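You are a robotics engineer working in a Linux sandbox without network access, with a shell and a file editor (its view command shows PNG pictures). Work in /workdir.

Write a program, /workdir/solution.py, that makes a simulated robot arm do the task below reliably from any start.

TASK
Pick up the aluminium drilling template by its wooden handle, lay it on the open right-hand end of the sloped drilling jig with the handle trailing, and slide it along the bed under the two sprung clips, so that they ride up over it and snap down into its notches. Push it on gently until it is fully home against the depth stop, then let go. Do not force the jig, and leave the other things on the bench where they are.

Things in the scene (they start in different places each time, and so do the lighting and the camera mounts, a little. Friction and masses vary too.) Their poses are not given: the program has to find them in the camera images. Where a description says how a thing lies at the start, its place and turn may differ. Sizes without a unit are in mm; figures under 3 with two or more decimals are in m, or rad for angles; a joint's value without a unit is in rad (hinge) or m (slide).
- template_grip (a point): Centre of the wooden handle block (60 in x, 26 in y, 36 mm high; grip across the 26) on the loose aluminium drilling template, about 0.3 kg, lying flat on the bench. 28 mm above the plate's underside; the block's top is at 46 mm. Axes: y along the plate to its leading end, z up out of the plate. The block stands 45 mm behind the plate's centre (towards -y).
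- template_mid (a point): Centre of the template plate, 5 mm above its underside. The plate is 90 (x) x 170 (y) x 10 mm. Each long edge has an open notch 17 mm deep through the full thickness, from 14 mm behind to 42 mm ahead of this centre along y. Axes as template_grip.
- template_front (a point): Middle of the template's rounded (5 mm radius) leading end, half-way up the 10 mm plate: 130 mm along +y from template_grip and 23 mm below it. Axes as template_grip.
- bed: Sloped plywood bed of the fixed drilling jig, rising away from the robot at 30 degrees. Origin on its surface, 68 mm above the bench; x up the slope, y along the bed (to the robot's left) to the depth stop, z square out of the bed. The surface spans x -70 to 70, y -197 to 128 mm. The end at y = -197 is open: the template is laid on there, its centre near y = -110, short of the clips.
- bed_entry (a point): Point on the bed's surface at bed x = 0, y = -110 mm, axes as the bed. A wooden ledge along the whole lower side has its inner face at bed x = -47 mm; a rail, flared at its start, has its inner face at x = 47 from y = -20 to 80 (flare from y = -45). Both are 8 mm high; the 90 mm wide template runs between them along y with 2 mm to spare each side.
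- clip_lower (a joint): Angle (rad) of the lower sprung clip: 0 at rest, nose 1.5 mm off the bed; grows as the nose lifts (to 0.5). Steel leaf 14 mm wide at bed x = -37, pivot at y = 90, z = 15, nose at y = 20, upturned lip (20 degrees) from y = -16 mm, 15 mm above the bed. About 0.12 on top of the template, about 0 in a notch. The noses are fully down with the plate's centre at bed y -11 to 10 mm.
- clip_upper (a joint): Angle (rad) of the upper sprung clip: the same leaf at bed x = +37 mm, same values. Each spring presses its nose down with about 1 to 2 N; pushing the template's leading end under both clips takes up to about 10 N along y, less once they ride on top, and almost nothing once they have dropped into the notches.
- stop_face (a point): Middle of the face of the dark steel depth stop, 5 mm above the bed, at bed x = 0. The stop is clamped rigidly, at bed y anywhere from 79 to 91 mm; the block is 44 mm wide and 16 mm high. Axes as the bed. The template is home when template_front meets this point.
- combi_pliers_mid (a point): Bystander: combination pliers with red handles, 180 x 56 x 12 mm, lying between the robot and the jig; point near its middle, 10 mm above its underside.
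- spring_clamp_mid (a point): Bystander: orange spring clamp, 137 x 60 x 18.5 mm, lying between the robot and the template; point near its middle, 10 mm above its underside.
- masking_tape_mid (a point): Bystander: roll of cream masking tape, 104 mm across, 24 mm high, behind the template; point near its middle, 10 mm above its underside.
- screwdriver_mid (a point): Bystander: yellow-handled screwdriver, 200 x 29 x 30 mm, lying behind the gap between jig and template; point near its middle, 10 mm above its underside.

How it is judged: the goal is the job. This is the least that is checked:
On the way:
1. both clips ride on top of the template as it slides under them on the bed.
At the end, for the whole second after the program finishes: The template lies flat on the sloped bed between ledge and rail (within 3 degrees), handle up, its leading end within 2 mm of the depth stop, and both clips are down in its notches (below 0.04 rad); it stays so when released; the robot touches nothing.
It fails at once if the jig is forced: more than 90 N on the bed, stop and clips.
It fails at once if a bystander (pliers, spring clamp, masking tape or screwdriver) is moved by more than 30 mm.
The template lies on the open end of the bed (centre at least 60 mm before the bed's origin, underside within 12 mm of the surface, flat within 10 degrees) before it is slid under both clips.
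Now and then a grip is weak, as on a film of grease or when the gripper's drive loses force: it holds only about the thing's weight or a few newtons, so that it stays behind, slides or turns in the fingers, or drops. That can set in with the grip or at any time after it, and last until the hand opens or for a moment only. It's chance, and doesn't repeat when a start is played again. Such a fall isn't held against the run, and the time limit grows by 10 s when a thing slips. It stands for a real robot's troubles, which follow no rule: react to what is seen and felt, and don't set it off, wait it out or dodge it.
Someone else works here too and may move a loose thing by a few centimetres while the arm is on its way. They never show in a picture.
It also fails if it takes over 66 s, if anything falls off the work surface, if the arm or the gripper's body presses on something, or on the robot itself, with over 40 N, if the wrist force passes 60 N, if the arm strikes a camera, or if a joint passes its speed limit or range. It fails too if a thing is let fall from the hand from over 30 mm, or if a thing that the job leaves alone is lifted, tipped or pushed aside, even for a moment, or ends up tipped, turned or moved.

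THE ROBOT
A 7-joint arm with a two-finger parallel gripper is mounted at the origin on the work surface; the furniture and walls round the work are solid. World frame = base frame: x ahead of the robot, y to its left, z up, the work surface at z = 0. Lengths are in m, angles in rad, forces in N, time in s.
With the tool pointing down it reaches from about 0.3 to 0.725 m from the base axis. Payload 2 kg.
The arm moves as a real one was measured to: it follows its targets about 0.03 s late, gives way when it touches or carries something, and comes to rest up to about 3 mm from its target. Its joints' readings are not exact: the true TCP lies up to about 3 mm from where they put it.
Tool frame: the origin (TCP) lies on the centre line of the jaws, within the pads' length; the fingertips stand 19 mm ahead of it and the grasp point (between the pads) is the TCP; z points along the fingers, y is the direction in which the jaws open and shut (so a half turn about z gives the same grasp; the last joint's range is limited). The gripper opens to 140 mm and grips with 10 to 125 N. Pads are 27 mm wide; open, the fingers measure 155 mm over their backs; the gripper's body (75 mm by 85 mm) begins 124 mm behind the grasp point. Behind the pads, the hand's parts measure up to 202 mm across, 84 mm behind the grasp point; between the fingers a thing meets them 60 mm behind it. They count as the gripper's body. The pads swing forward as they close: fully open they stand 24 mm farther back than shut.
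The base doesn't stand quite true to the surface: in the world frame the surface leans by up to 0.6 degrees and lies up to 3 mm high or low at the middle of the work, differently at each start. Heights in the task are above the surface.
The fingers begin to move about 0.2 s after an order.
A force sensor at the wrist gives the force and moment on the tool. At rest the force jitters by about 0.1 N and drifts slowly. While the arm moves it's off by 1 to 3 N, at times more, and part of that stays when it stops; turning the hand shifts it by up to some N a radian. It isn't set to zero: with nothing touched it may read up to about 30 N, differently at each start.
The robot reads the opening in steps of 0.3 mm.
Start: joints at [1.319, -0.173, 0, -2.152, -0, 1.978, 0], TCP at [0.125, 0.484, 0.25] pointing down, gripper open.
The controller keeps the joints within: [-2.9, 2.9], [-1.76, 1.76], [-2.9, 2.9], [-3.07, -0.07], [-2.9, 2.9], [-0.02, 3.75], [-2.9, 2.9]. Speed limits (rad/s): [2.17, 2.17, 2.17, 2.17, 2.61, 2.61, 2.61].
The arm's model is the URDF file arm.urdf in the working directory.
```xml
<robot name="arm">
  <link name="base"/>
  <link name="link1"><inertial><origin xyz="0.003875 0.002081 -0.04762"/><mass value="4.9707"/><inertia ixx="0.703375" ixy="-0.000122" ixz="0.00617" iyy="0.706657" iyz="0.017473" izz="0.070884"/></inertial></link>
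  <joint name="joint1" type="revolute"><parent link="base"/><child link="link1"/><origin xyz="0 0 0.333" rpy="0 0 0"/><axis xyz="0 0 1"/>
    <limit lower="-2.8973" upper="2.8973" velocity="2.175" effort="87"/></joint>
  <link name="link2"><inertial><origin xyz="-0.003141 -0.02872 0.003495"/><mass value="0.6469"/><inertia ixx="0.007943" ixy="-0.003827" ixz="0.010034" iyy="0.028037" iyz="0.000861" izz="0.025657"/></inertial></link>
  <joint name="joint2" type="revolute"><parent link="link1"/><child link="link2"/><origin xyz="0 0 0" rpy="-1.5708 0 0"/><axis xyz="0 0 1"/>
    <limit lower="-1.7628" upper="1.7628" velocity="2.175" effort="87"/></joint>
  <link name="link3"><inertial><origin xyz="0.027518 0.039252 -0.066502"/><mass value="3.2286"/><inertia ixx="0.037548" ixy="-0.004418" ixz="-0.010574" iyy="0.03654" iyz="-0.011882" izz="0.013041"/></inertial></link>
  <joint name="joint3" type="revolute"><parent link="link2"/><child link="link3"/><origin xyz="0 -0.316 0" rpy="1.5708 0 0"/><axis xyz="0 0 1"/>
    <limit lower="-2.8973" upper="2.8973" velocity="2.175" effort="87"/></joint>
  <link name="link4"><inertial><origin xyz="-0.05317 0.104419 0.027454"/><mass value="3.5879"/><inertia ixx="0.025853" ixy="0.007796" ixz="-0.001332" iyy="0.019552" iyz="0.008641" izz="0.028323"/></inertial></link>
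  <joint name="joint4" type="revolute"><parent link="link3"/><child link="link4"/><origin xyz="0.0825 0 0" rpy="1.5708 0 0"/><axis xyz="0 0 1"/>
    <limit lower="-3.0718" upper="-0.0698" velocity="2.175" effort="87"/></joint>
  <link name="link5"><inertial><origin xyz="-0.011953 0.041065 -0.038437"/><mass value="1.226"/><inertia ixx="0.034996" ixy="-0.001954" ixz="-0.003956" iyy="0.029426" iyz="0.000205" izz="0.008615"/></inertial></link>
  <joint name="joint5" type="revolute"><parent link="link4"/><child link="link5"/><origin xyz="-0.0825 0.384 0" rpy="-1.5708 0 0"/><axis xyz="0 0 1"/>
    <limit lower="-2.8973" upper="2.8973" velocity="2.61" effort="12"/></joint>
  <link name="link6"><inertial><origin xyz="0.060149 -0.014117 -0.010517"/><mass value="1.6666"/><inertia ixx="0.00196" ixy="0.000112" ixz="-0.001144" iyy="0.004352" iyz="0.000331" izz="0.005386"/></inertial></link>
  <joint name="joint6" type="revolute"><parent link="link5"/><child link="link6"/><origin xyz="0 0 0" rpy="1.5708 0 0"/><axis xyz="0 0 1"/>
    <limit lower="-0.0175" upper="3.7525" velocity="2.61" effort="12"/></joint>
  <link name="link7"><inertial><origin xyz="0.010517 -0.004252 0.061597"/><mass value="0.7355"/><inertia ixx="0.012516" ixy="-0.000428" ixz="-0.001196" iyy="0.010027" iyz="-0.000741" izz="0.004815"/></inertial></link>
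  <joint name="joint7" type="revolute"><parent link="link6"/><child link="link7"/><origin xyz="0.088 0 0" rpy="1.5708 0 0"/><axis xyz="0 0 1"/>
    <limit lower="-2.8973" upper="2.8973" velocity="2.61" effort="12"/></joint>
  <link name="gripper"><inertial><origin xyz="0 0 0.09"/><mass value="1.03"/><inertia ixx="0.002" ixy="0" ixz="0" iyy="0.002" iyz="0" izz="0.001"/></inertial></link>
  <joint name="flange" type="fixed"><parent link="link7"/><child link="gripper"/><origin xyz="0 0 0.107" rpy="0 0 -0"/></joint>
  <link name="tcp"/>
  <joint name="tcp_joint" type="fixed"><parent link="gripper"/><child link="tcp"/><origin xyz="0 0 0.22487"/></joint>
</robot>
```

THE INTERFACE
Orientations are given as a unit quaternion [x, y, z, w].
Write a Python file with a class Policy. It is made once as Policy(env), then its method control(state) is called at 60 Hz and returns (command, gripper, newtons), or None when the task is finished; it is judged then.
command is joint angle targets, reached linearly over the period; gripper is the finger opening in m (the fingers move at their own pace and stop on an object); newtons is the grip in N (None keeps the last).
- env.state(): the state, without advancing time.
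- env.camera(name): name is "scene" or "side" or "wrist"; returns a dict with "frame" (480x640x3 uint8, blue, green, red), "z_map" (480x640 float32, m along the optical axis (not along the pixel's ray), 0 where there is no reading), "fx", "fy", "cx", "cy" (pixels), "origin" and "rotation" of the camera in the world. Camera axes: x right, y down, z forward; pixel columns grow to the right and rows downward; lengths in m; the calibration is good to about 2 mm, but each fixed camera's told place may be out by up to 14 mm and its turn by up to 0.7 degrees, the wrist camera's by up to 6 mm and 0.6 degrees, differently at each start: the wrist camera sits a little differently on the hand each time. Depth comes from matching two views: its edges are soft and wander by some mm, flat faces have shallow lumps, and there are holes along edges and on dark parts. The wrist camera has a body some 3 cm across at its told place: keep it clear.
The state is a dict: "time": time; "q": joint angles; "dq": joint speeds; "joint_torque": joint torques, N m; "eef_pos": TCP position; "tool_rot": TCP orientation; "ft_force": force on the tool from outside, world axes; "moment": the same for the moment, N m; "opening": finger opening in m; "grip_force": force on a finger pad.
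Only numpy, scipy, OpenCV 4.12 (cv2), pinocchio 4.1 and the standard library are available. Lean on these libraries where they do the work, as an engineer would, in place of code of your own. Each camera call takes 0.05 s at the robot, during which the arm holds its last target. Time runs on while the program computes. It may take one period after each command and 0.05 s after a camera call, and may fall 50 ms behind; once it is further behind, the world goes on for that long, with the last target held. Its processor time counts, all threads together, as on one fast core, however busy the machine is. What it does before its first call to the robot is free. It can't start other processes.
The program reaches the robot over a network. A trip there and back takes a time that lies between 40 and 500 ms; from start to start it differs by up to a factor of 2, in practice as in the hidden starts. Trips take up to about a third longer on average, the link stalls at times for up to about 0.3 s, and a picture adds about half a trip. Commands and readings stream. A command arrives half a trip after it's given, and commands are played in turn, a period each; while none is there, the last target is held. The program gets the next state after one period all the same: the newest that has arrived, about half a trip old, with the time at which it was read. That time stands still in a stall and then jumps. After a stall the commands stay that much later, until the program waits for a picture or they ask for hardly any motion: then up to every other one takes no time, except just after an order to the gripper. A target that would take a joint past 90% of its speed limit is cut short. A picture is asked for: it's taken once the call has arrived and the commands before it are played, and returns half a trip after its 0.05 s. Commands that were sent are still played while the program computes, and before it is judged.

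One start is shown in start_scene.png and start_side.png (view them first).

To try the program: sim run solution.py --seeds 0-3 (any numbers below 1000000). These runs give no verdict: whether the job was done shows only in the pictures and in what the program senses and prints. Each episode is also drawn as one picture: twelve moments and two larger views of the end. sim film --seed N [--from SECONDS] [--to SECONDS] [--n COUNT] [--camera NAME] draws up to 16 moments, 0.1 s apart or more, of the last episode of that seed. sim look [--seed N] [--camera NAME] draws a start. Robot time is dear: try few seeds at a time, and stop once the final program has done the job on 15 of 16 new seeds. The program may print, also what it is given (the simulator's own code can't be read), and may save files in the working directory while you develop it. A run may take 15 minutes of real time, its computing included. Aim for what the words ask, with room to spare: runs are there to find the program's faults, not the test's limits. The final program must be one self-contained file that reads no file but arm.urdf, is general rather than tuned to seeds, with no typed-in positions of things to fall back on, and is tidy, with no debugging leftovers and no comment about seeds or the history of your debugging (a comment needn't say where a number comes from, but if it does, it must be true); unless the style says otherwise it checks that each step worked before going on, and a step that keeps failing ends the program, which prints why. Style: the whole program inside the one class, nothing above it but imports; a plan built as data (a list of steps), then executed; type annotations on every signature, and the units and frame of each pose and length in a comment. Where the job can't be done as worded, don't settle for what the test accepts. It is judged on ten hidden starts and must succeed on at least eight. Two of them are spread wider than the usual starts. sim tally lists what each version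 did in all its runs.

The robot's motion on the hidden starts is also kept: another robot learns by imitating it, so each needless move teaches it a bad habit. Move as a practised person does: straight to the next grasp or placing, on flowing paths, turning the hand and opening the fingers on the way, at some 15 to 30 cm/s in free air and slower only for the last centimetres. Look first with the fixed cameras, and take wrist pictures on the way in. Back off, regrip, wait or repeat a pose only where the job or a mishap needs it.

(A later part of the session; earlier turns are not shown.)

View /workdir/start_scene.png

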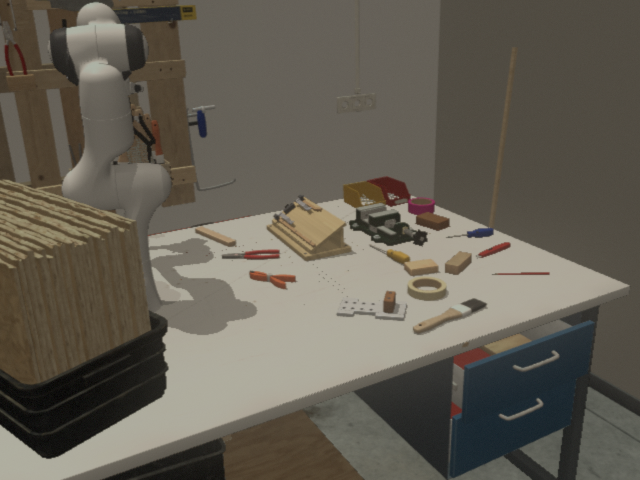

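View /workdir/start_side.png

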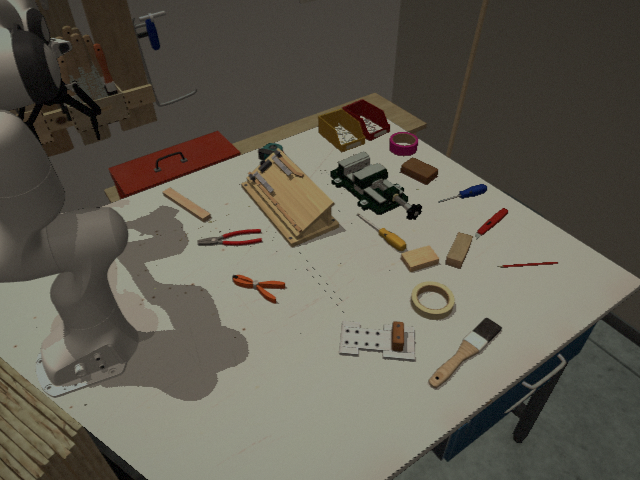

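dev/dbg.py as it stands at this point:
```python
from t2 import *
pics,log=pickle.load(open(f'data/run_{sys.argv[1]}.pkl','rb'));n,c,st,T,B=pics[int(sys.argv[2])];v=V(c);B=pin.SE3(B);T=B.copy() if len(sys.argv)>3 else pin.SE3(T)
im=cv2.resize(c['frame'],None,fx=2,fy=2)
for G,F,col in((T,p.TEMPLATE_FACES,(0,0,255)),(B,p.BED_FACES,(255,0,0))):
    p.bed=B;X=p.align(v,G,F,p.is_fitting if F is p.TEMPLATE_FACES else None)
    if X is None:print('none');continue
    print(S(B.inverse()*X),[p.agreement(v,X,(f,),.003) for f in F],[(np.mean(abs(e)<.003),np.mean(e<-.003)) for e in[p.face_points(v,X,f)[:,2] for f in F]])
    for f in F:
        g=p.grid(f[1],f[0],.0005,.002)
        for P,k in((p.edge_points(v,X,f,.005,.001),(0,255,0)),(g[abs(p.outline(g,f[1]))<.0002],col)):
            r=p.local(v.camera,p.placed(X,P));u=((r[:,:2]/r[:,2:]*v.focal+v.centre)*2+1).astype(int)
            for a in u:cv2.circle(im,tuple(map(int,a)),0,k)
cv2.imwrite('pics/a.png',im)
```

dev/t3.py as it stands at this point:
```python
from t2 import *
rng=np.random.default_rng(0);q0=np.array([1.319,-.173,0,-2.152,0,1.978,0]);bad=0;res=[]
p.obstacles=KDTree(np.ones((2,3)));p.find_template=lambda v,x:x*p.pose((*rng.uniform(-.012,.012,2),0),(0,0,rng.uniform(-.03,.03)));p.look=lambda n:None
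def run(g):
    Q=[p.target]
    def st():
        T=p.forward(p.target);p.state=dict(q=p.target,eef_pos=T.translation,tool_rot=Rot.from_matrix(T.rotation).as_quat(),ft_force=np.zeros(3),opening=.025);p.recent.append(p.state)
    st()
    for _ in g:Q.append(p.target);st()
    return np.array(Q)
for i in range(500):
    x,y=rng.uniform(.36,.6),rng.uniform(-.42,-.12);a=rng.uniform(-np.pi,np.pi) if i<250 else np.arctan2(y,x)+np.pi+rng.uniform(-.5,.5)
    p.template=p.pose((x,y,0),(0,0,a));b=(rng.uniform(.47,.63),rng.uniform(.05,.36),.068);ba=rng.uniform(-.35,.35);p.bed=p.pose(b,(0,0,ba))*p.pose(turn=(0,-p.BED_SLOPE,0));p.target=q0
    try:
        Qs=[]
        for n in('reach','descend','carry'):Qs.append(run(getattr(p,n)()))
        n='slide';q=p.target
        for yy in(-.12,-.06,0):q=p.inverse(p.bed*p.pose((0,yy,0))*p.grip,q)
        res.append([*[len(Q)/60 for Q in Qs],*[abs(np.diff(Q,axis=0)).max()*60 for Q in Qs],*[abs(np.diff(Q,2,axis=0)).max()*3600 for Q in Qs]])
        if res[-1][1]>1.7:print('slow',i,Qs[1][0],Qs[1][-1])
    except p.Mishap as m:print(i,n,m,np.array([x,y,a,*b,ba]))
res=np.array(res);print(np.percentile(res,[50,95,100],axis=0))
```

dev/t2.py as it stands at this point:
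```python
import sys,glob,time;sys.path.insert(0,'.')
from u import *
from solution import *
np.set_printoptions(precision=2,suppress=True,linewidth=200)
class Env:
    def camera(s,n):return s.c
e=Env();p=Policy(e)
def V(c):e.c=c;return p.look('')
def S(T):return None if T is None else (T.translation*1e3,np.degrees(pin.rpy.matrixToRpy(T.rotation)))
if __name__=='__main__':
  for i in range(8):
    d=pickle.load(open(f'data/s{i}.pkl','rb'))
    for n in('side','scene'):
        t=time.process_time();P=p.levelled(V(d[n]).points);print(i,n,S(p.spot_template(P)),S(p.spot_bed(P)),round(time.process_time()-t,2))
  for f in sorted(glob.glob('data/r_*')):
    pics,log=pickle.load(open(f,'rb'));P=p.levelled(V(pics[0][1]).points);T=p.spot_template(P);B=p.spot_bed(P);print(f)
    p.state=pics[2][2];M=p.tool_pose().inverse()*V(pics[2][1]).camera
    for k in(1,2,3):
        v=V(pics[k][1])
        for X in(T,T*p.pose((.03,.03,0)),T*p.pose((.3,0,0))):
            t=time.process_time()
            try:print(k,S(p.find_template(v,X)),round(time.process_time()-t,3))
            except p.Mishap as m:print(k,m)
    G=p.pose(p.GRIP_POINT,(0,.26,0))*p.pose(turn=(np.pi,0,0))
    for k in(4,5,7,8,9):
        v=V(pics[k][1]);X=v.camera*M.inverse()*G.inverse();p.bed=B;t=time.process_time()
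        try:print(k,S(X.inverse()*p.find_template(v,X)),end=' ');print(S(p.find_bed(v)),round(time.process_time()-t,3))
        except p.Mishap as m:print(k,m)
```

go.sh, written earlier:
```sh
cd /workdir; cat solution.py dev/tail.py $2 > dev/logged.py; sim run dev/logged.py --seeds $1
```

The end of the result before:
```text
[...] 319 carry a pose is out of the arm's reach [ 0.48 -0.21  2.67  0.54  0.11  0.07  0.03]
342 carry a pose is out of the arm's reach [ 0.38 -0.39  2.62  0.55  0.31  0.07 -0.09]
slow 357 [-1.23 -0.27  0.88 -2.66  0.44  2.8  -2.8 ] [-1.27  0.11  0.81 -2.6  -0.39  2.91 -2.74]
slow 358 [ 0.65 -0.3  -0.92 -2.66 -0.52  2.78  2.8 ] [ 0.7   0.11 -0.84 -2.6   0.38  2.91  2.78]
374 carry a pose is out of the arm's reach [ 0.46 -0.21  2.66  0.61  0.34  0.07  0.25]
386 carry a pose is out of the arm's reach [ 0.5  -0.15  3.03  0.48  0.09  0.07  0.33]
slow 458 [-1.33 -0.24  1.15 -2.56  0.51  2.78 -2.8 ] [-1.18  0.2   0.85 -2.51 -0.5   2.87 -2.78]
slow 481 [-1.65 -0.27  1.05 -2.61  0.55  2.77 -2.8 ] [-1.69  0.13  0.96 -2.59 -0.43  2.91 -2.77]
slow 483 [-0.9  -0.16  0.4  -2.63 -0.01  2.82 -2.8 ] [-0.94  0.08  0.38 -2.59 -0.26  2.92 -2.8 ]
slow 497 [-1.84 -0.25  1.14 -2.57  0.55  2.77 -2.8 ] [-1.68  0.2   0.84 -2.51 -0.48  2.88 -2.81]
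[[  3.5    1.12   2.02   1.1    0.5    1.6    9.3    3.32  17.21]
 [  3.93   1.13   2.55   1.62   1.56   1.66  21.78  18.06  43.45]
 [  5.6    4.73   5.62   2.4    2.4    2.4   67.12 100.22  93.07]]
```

```bash
cd /workdir; head -7 dev/ed1.py > dev/edh.py; (cat dev/edh.py; cat <<'E'
B("        unturned = self.pose(offset)","        return self.forward(viewing)",'''        viewing = self.inverse(self.pose(offset) * grasp, joints, 0.05, endless_wrist=True)
        viewing[6] = np.clip(viewing[6], -self.WRIST_RANGE, self.WRIST_RANGE)
''')
R("    SLIDE_SPEED =","    WRIST_RANGE = 2.85         # rad, joint 7 to either side\n    SLIDE_SPEED =")
R("seed: np.ndarray, margin: float = 0.03) -> np.ndarray:","seed: np.ndarray, margin: float = 0.03,\n                endless_wrist: bool = False) -> np.ndarray:")
R("        joints = np.clip(seed, low","        if endless_wrist:\n            low[6], high[6] = -np.inf, np.inf\n        joints = np.clip(seed, low")
B("        path = np.array([self.inverse(tool","        hops = np",'''        path = np.array([self.inverse(tool, guess, endless_wrist=True) for tool, guess in route])
        path[:, 6] = np.clip(path[:, 6], -self.WRIST_RANGE, self.WRIST_RANGE)
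''')
R("            if abs(joints[2] - seed[2]) < 0.3:","            # Near a straight wrist (joint 6 at pi) a swung elbow makes the joints race.\n            if abs(joints[2] - seed[2]) < 0.2 and (not elbow or joints[5] < 2.75):")
B("        error = np.abs(seen[:, 2] - np.median","        return (pose * self.pose(self.UP * (face[0]",'''        triples = np.random.default_rng(0).integers(len(seen), size=(80, 3))
        planes = (np.linalg.pinv(terms[triples]) @ seen[triples, 2:])[..., 0]
        plane = planes[np.argmax(np.sum(np.abs(planes @ terms.T - seen[:, 2]) < 0.001, axis=1))]
        for _ in range(3):
            keep = np.abs(terms @ plane - seen[:, 2]) < 0.0012
            plane = np.linalg.lstsq(terms[keep], seen[keep, 2], rcond=None)[0]
''')
R('''    def periods(''','''    def recoil(self) -> Iterator[None]:
        """Go back to where the arm was just before a bump, and let the load fade."""
        start, before = self.target, np.array(self.recent[0]["q"])  # rad
        for period in range(1, self.periods(0.25 + self.delay)):
            self.target = start + (before - start) * min(period / 10, 1.0)
            yield

    def periods(''')
open('solution.py','w').write(s)
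E
) | python3 -; python3 dev/dbg.py 1.0007 -1;python3 dev/dbg.py 0.9852 -1; OMP_NUM_THREADS=1 python3 dev/t3.py;OMP_NUM_THREADS=1 python3 dev/t2.py | tail -30
```

```text
(array([-0.91, -0.67,  0.38]), array([-0.02,  0.02,  0.26])) [np.float64(1.0), np.float64(1.0)] [(np.float64(0.7543689320388349), np.float64(0.0)), (np.float64(1.0), np.float64(0.0))]
(array([ 0.57, -0.33,  0.39]), array([-0.03,  0.03, -0.17])) [np.float64(0.9951070336391438), np.float64(1.0)] [(np.float64(0.45345596432552954), np.float64(0.002229654403567447)), (np.float64(0.9293478260869565), np.float64(0.0))]
(array([-2.62, -4.06, -0.39]), array([-0.03,  0.08,  0.17])) [np.float64(0.9973544973544973), np.float64(1.0)] [(np.float64(0.7320388349514563), np.float64(0.001941747572815534)), (np.float64(1.0), np.float64(0.0))]
(array([-1.55, -0.34, -0.35]), array([-0.05,  0.01, -0.03])) [np.float64(1.0), np.float64(1.0)] [(np.float64(0.46237458193979936), np.float64(0.0)), (np.float64(0.9293478260869565), np.float64(0.0))]
[[ 3.48  1.12  2.02  1.11  0.5   1.6   9.52  3.35 17.59]
 [ 3.9   1.13  2.53  1.62  1.53  1.74 22.31 25.21 58.82]
 [ 4.15  1.17  2.8   1.63  1.58  2.07 45.75 75.82 93.65]]
data/r_1.0044.pkl
1 (array([ 408.07, -305.18,   -2.01]), array([ -0.19,   0.46, -25.82])) 0.017
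1 (array([ 407.99, -305.09,   -2.01]), array([ -0.19,   0.45, -25.72])) 0.026
1 (array([ 407.99, -305.09,   -2.01]), array([ -0.19,   0.45, -25.72])) 0.024
2 (array([ 408.13, -305.12,   -2.03]), array([ -0.17,   0.48, -25.68])) 0.018
2 (array([ 408.17, -305.17,   -2.03]), array([ -0.18,   0.47, -25.73])) 0.028
2 (array([ 408.17, -305.17,   -2.03]), array([ -0.18,   0.47, -25.73])) 0.026
3 (array([ 408.54, -304.  ,   -1.55]), array([ -0.2 ,   0.44, -25.75])) 0.018
3 (array([ 408.58, -303.96,   -1.54]), array([ -0.22,   0.41, -25.8 ])) 0.024
3 (array([ 408.58, -303.96,   -1.54]), array([ -0.22,   0.41, -25.8 ])) 0.022
4 (array([-1.33,  0.91, -2.05]), array([-0.33,  0.64,  0.45])) (array([537.92, 188.91,  61.43]), array([ -0.63, -29.46,  -8.91])) 0.041
5 (array([-1.13,  0.99, -2.05]), array([-0.33,  0.61,  0.27])) (array([538.38, 189.56,  61.74]), array([ -0.47, -29.48,  -9.16])) 0.039
7 (array([-1.27,  0.87, -2.03]), array([-0.29,  0.64,  0.39])) (array([538.55, 188.82,  61.91]), array([ -0.43, -29.47,  -9.3 ])) 0.04
8 (array([-1.18,  0.84, -2.04]), array([-0.35,  0.58,  0.29])) (array([538.62, 188.88,  62.01]), array([ -0.38, -29.48,  -9.33])) 0.041
9 (array([-1.07,  1.16, -2.07]), array([-0.32,  0.57,  0.18])) (array([539.05, 187.5 ,  62.13]), array([ -0.43, -29.52,  -9.25])) 0.043
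data/r_1.0072.pkl
1 (array([ 458.46, -280.08,    5.71]), array([ 0.59, -0.19, 80.32])) 0.02
1 (array([ 458.45, -280.11,    5.72]), array([ 0.6 , -0.2 , 80.39])) 0.043
1 (array([ 458.45, -280.11,    5.72]), array([ 0.6 , -0.2 , 80.39])) 0.041
2 (array([ 458.58, -279.92,    5.72]), array([ 0.61, -0.24, 80.31])) 0.019
2 (array([ 458.55, -279.79,    5.71]), array([ 0.6 , -0.25, 80.21])) 0.026
2 (array([ 458.55, -279.79,    5.71]), array([ 0.6 , -0.25, 80.21])) 0.024
3 (array([ 454.99, -280.  ,    5.83]), array([ 0.56, -0.25, 80.23])) 0.019
3 (array([ 455.08, -279.99,    5.82]), array([ 0.56, -0.23, 80.13])) 0.02
3 (array([ 455.02, -280.01,    5.83]), array([ 0.56, -0.24, 80.14])) 0.027
4 (array([-0.74,  3.1 ,  4.97]), array([ 0.51, -0.03, -0.04])) (array([589.1 ,  69.45,  72.21]), array([ -0.09, -29.44,  -2.79])) 0.043
5 (array([-0.66,  3.15,  4.98]), array([ 0.49, -0.05,  0.04])) (array([589.21,  70.32,  72.31]), array([ -0.11, -29.4 ,  -2.8 ])) 0.042
7 (array([-0.83,  3.11,  4.93]), array([ 0.5 , -0.06,  0.21])) (array([589.51,  70.68,  72.44]), array([ -0.13, -29.44,  -2.9 ])) 0.042
8 (array([-0.61,  3.01,  5.  ]), array([ 0.51, -0.1 ,  0.04])) (array([589.38,  70.68,  72.39]), array([ -0.11, -29.43,  -2.87])) 0.043
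9 (array([-0.85,  3.21,  4.93]), array([ 0.49, -0.07,  0.24])) (array([590.08,  70.  ,  73.1 ]), array([ -0.06, -29.45,  -2.93])) 0.047
```

```bash
cd /workdir; (cat dev/edh.py; cat <<'E'
R("from scipy.optimize","from scipy.ndimage import gaussian_filter1d\nfrom scipy.optimize")
R('''        for target in PchipInterpolator(times, path)(times[-1] * pace.cumsum() / pace.sum()):
''','''        targets = PchipInterpolator(times, path)(times[-1] * pace.cumsum() / pace.sum())
        for target in gaussian_filter1d(targets, 2.0, axis=0, mode="nearest"):
''')
open('solution.py','w').write(s)
E
) | python3 -; sh dev/go.sh 3-10
```

```text
seed 3: ran (18.79 s, 0.05 s of it while the program computed)
  peaks (forces smoothed over 0.04 s; joint_speed as a share of its limit): {'wrist_N': 11.34, 'joint_speed': 0.65}; upsets: ['template was moved 25 mm at 3.1 s']
  printed:
    [survey 0.00] [ 407.2 -348.9    0. ] [  0.    -0.   115.82] [reach 0.39] [ 385.67 -325.62   -3.92] [ -0.68  -0.38 114.71] [descend 3.98] [close 5.33] [carry 5.91] 6.4 s, carry: the fingers are empty
    [search 6.38] [ 393.83 -320.51   -4.57] [ -0.63  -0.23 114.03] [descend 7.46] [close 9.16] [carry 9.74] [sight 11.47] grip [ 2.65 -0.97 -0.36] delay 0.16
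    [lay 11.49] [   0.63 -116.27    0.43] [ 0.06  0.33 -0.02] [-0.41  0.42  3.22]
    [slide 13.43] [-0.83  1.85  0.42] [-0.37  0.19  0.04] [ 0.3  -7.77  5.18]
    [release 16.04] [inspect 17.16] [-1.8   1.93 -0.03] [-0.02  0.09  0.71]
    Done: the template is home and released.
    data/run_0.9803.pkl
seed 4: ran (14.7 s)
  peaks (forces smoothed over 0.04 s; joint_speed as a share of its limit): {'wrist_N': 11.37, 'joint_speed': 0.38}
  printed:
    [survey 0.00] [ 407.   -309.82    0.  ] [  0.     0.   -25.06] [reach 0.32] [ 408.13 -305.02   -2.06] [ -0.19   0.36 -25.62] [descend 3.93] [close 5.42] [carry 5.97] [sight 7.58] grip [ 0.34 -1.14 -1.  ] delay 0.13
    [lay 7.60] [   0.72 -116.62    0.69] [-0.01  0.47  0.04] [-0.79  0.71  3.15]
    [slide 9.38] [-0.87  3.61  0.45] [-0.52  0.27  0.1 ] [-0.11 -7.57  7.04]
    [release 12.09] [inspect 13.18] [-1.63  4.22  0.05] [-0.   -0.03  0.28]
    Done: the template is home and released.
    data/run_1.0044.pkl
seed 5: ran (14.77 s)
  peaks (forces smoothed over 0.04 s; joint_speed as a share of its limit): {'wrist_N': 11.16, 'joint_speed': 0.61}
  printed:
    [survey 0.00] [ 530.35 -369.22    0.  ] [  0.    -0.   116.49] [reach 0.35] [ 531.91 -379.25   -5.8 ] [ -0.1   -0.58 115.73] [descend 4.12] [close 5.53] [carry 6.09] [sight 8.07] grip [ 1.06 -2.12 -0.05] delay 0.14
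    [lay 8.09] [   1.17 -117.81   -0.19] [ 0.02  0.37 -0.01] [-0.77 -0.33  3.88]
    [slide 9.92] [-0.81 -6.96 -0.34] [-0.41  0.22  0.06] [ 0.15 -7.84  5.95]
    [release 12.12] [inspect 13.22] [-1.36 -6.02 -0.05] [-0.02  0.06 -0.1 ]
    Done: the template is home and released.
    data/run_0.9784.pkl
seed 6: ran (14.05 s)
  peaks (forces smoothed over 0.04 s; joint_speed as a share of its limit): {'wrist_N': 10.7, 'joint_speed': 0.6}
  printed:
    [survey 0.00] [ 473.46 -271.92    0.  ] [ 0.   -0.   79.04] [reach 0.33] [ 458.59 -279.84    5.83] [ 0.59 -0.21 80.21] [descend 3.84] [close 5.11] [carry 5.67] [sight 7.01] grip [ 1.59 -2.61 -0.28] delay 0.13
    [lay 7.03] [   0.72 -117.12    0.11] [ 0.06  0.25 -0.02] [-0.52  0.54  4.  ]
    [slide 8.82] [-0.98  0.93 -0.07] [-0.34  0.12  0.04] [ 0.03 -7.53  4.72]
    [release 11.41] [inspect 12.51] [-1.07  1.67 -0.06] [-0.02  0.02 -0.01]
    Done: the template is home and released.
    data/run_1.0072.pkl
seed 7: ran (15.92 s, 0.05 s of it while the program computed)
  peaks (forces smoothed over 0.04 s; joint_speed as a share of its limit): {'wrist_N': 14.48, 'joint_speed': 0.61}
  printed:
    [survey 0.00] [ 492.24 -352.45    0.  ] [   0.      0.   -155.11] [reach 0.40] [ 495.29 -362.31   -1.42] [  -0.4     0.05 -155.99] [descend 3.95] [close 5.28] [carry 5.88] [sight 8.07] grip [ 1.72  0.58 -0.35] delay 0.16
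    [lay 8.09] [  -1.69 -117.02   -0.13] [-0.06  0.41  0.03] [-1.59 -0.9   3.49]
    [slide 10.03] [-1.48  2.08 -0.84] [-0.45  0.3   0.09] [-1.11 -7.77  6.21]
    [release 12.89] [inspect 14.14] [-0.88  3.05 -0.08] [ 0.01  0.05 -0.37]
    Done: the template is home and released.
    data/run_0.9629.pkl
seed 8: ran (14.84 s)
  peaks (forces smoothed over 0.04 s; joint_speed as a share of its limit): {'wrist_N': 12.38, 'joint_speed': 0.36}; upsets: ['template was moved 16 mm at 3.7 s']
  printed:
    [survey 0.00] [ 500.11 -347.34    0.  ] [ 0.   -0.   30.67] [reach 0.38] [ 510.02 -318.62   -0.18] [ 0.5   0.35 31.16] [descend 4.22] [close 5.56] [carry 6.14] [sight 7.94] grip [ 1.02  0.64 -0.83] delay 0.16
    [lay 7.96] [   1.1  -115.63    0.1 ] [ 0.01  0.36 -0.01] [-0.42  1.13  4.73]
    [slide 9.87] [-0.69 -6.4  -0.53] [-0.48  0.26  0.07] [ 0.23 -7.69  5.95]
    [release 12.15] [inspect 13.27] [-1.3  -5.65  0.03] [-0.02  0.07  0.01]
    Done: the template is home and released.
    data/run_0.9967.pkl
seed 9: ran (15.34 s)
  peaks (forces smoothed over 0.04 s; joint_speed as a share of its limit): {'wrist_N': 10.11, 'joint_speed': 0.68}; upsets: ['template was moved 22 mm at 3.5 s']
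  printed:
    [survey 0.00] [ 618.78 -117.23    0.  ] [  0.    -0.   175.75] [reach 0.40] [ 609.23 -148.32   -0.05] [  0.35  -0.21 176.12] [descend 3.73] [close 5.13] [carry 5.71] [sight 8.52] grip [ 0.49 -3.46  0.48] delay 0.17
    [lay 8.53] [  -0.56 -115.68   -0.09] [ 0.04  0.33 -0.02] [-1.05 -0.74  3.44]
    [slide 10.47] [-1.2  -7.46 -0.74] [-0.3   0.17  0.05] [-0.42 -7.7   4.32]
    [release 12.63] [inspect 13.75] [-1.73 -5.96 -0.02] [-0.    0.05  0.37]
    Done: the template is home and released.
    data/run_0.9819.pkl
seed 10: ran (13.72 s)
  peaks (forces smoothed over 0.04 s; joint_speed as a share of its limit): {'wrist_N': 10.93, 'joint_speed': 0.59}
  printed:
    [survey 0.00] [ 440.32 -201.92    0.  ] [ 0.   -0.   34.04] [reach 0.40] [ 444.89 -224.21   -2.53] [ 0.4   0.45 34.01] [descend 3.72] [close 5.04] [carry 5.62] [sight 6.78] grip [ 0.93  3.27 -0.46] delay 0.17
    [lay 6.80] [  -0.15 -117.12    0.14] [0.04 0.38 0.  ] [-1.41 -0.52  4.81]
    [slide 8.62] [-1.21 -2.89  0.38] [-0.34  0.22  0.05] [-0.59 -7.7   5.65]
    [release 11.02] [inspect 12.14] [-2.19 -1.32 -0.03] [ 0.   -0.01  0.57]
    Done: the template is home and released.
    data/run_0.9791.pkl
seed 3 drawn, picture: /workdir/pics/film_23_3.png
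seed 4 drawn, picture: /workdir/pics/film_23_4.png
seed 5 drawn, picture: /workdir/pics/film_23_5.png
seed 6 drawn, picture: /workdir/pics/film_23_6.png
seed 7 drawn, picture: /workdir/pics/film_23_7.png
seed 8 drawn, picture: /workdir/pics/film_23_8.png
seed 9 drawn, picture: /workdir/pics/film_23_9.png
seed 10 drawn, picture: /workdir/pics/film_23_10.png
8 run
```

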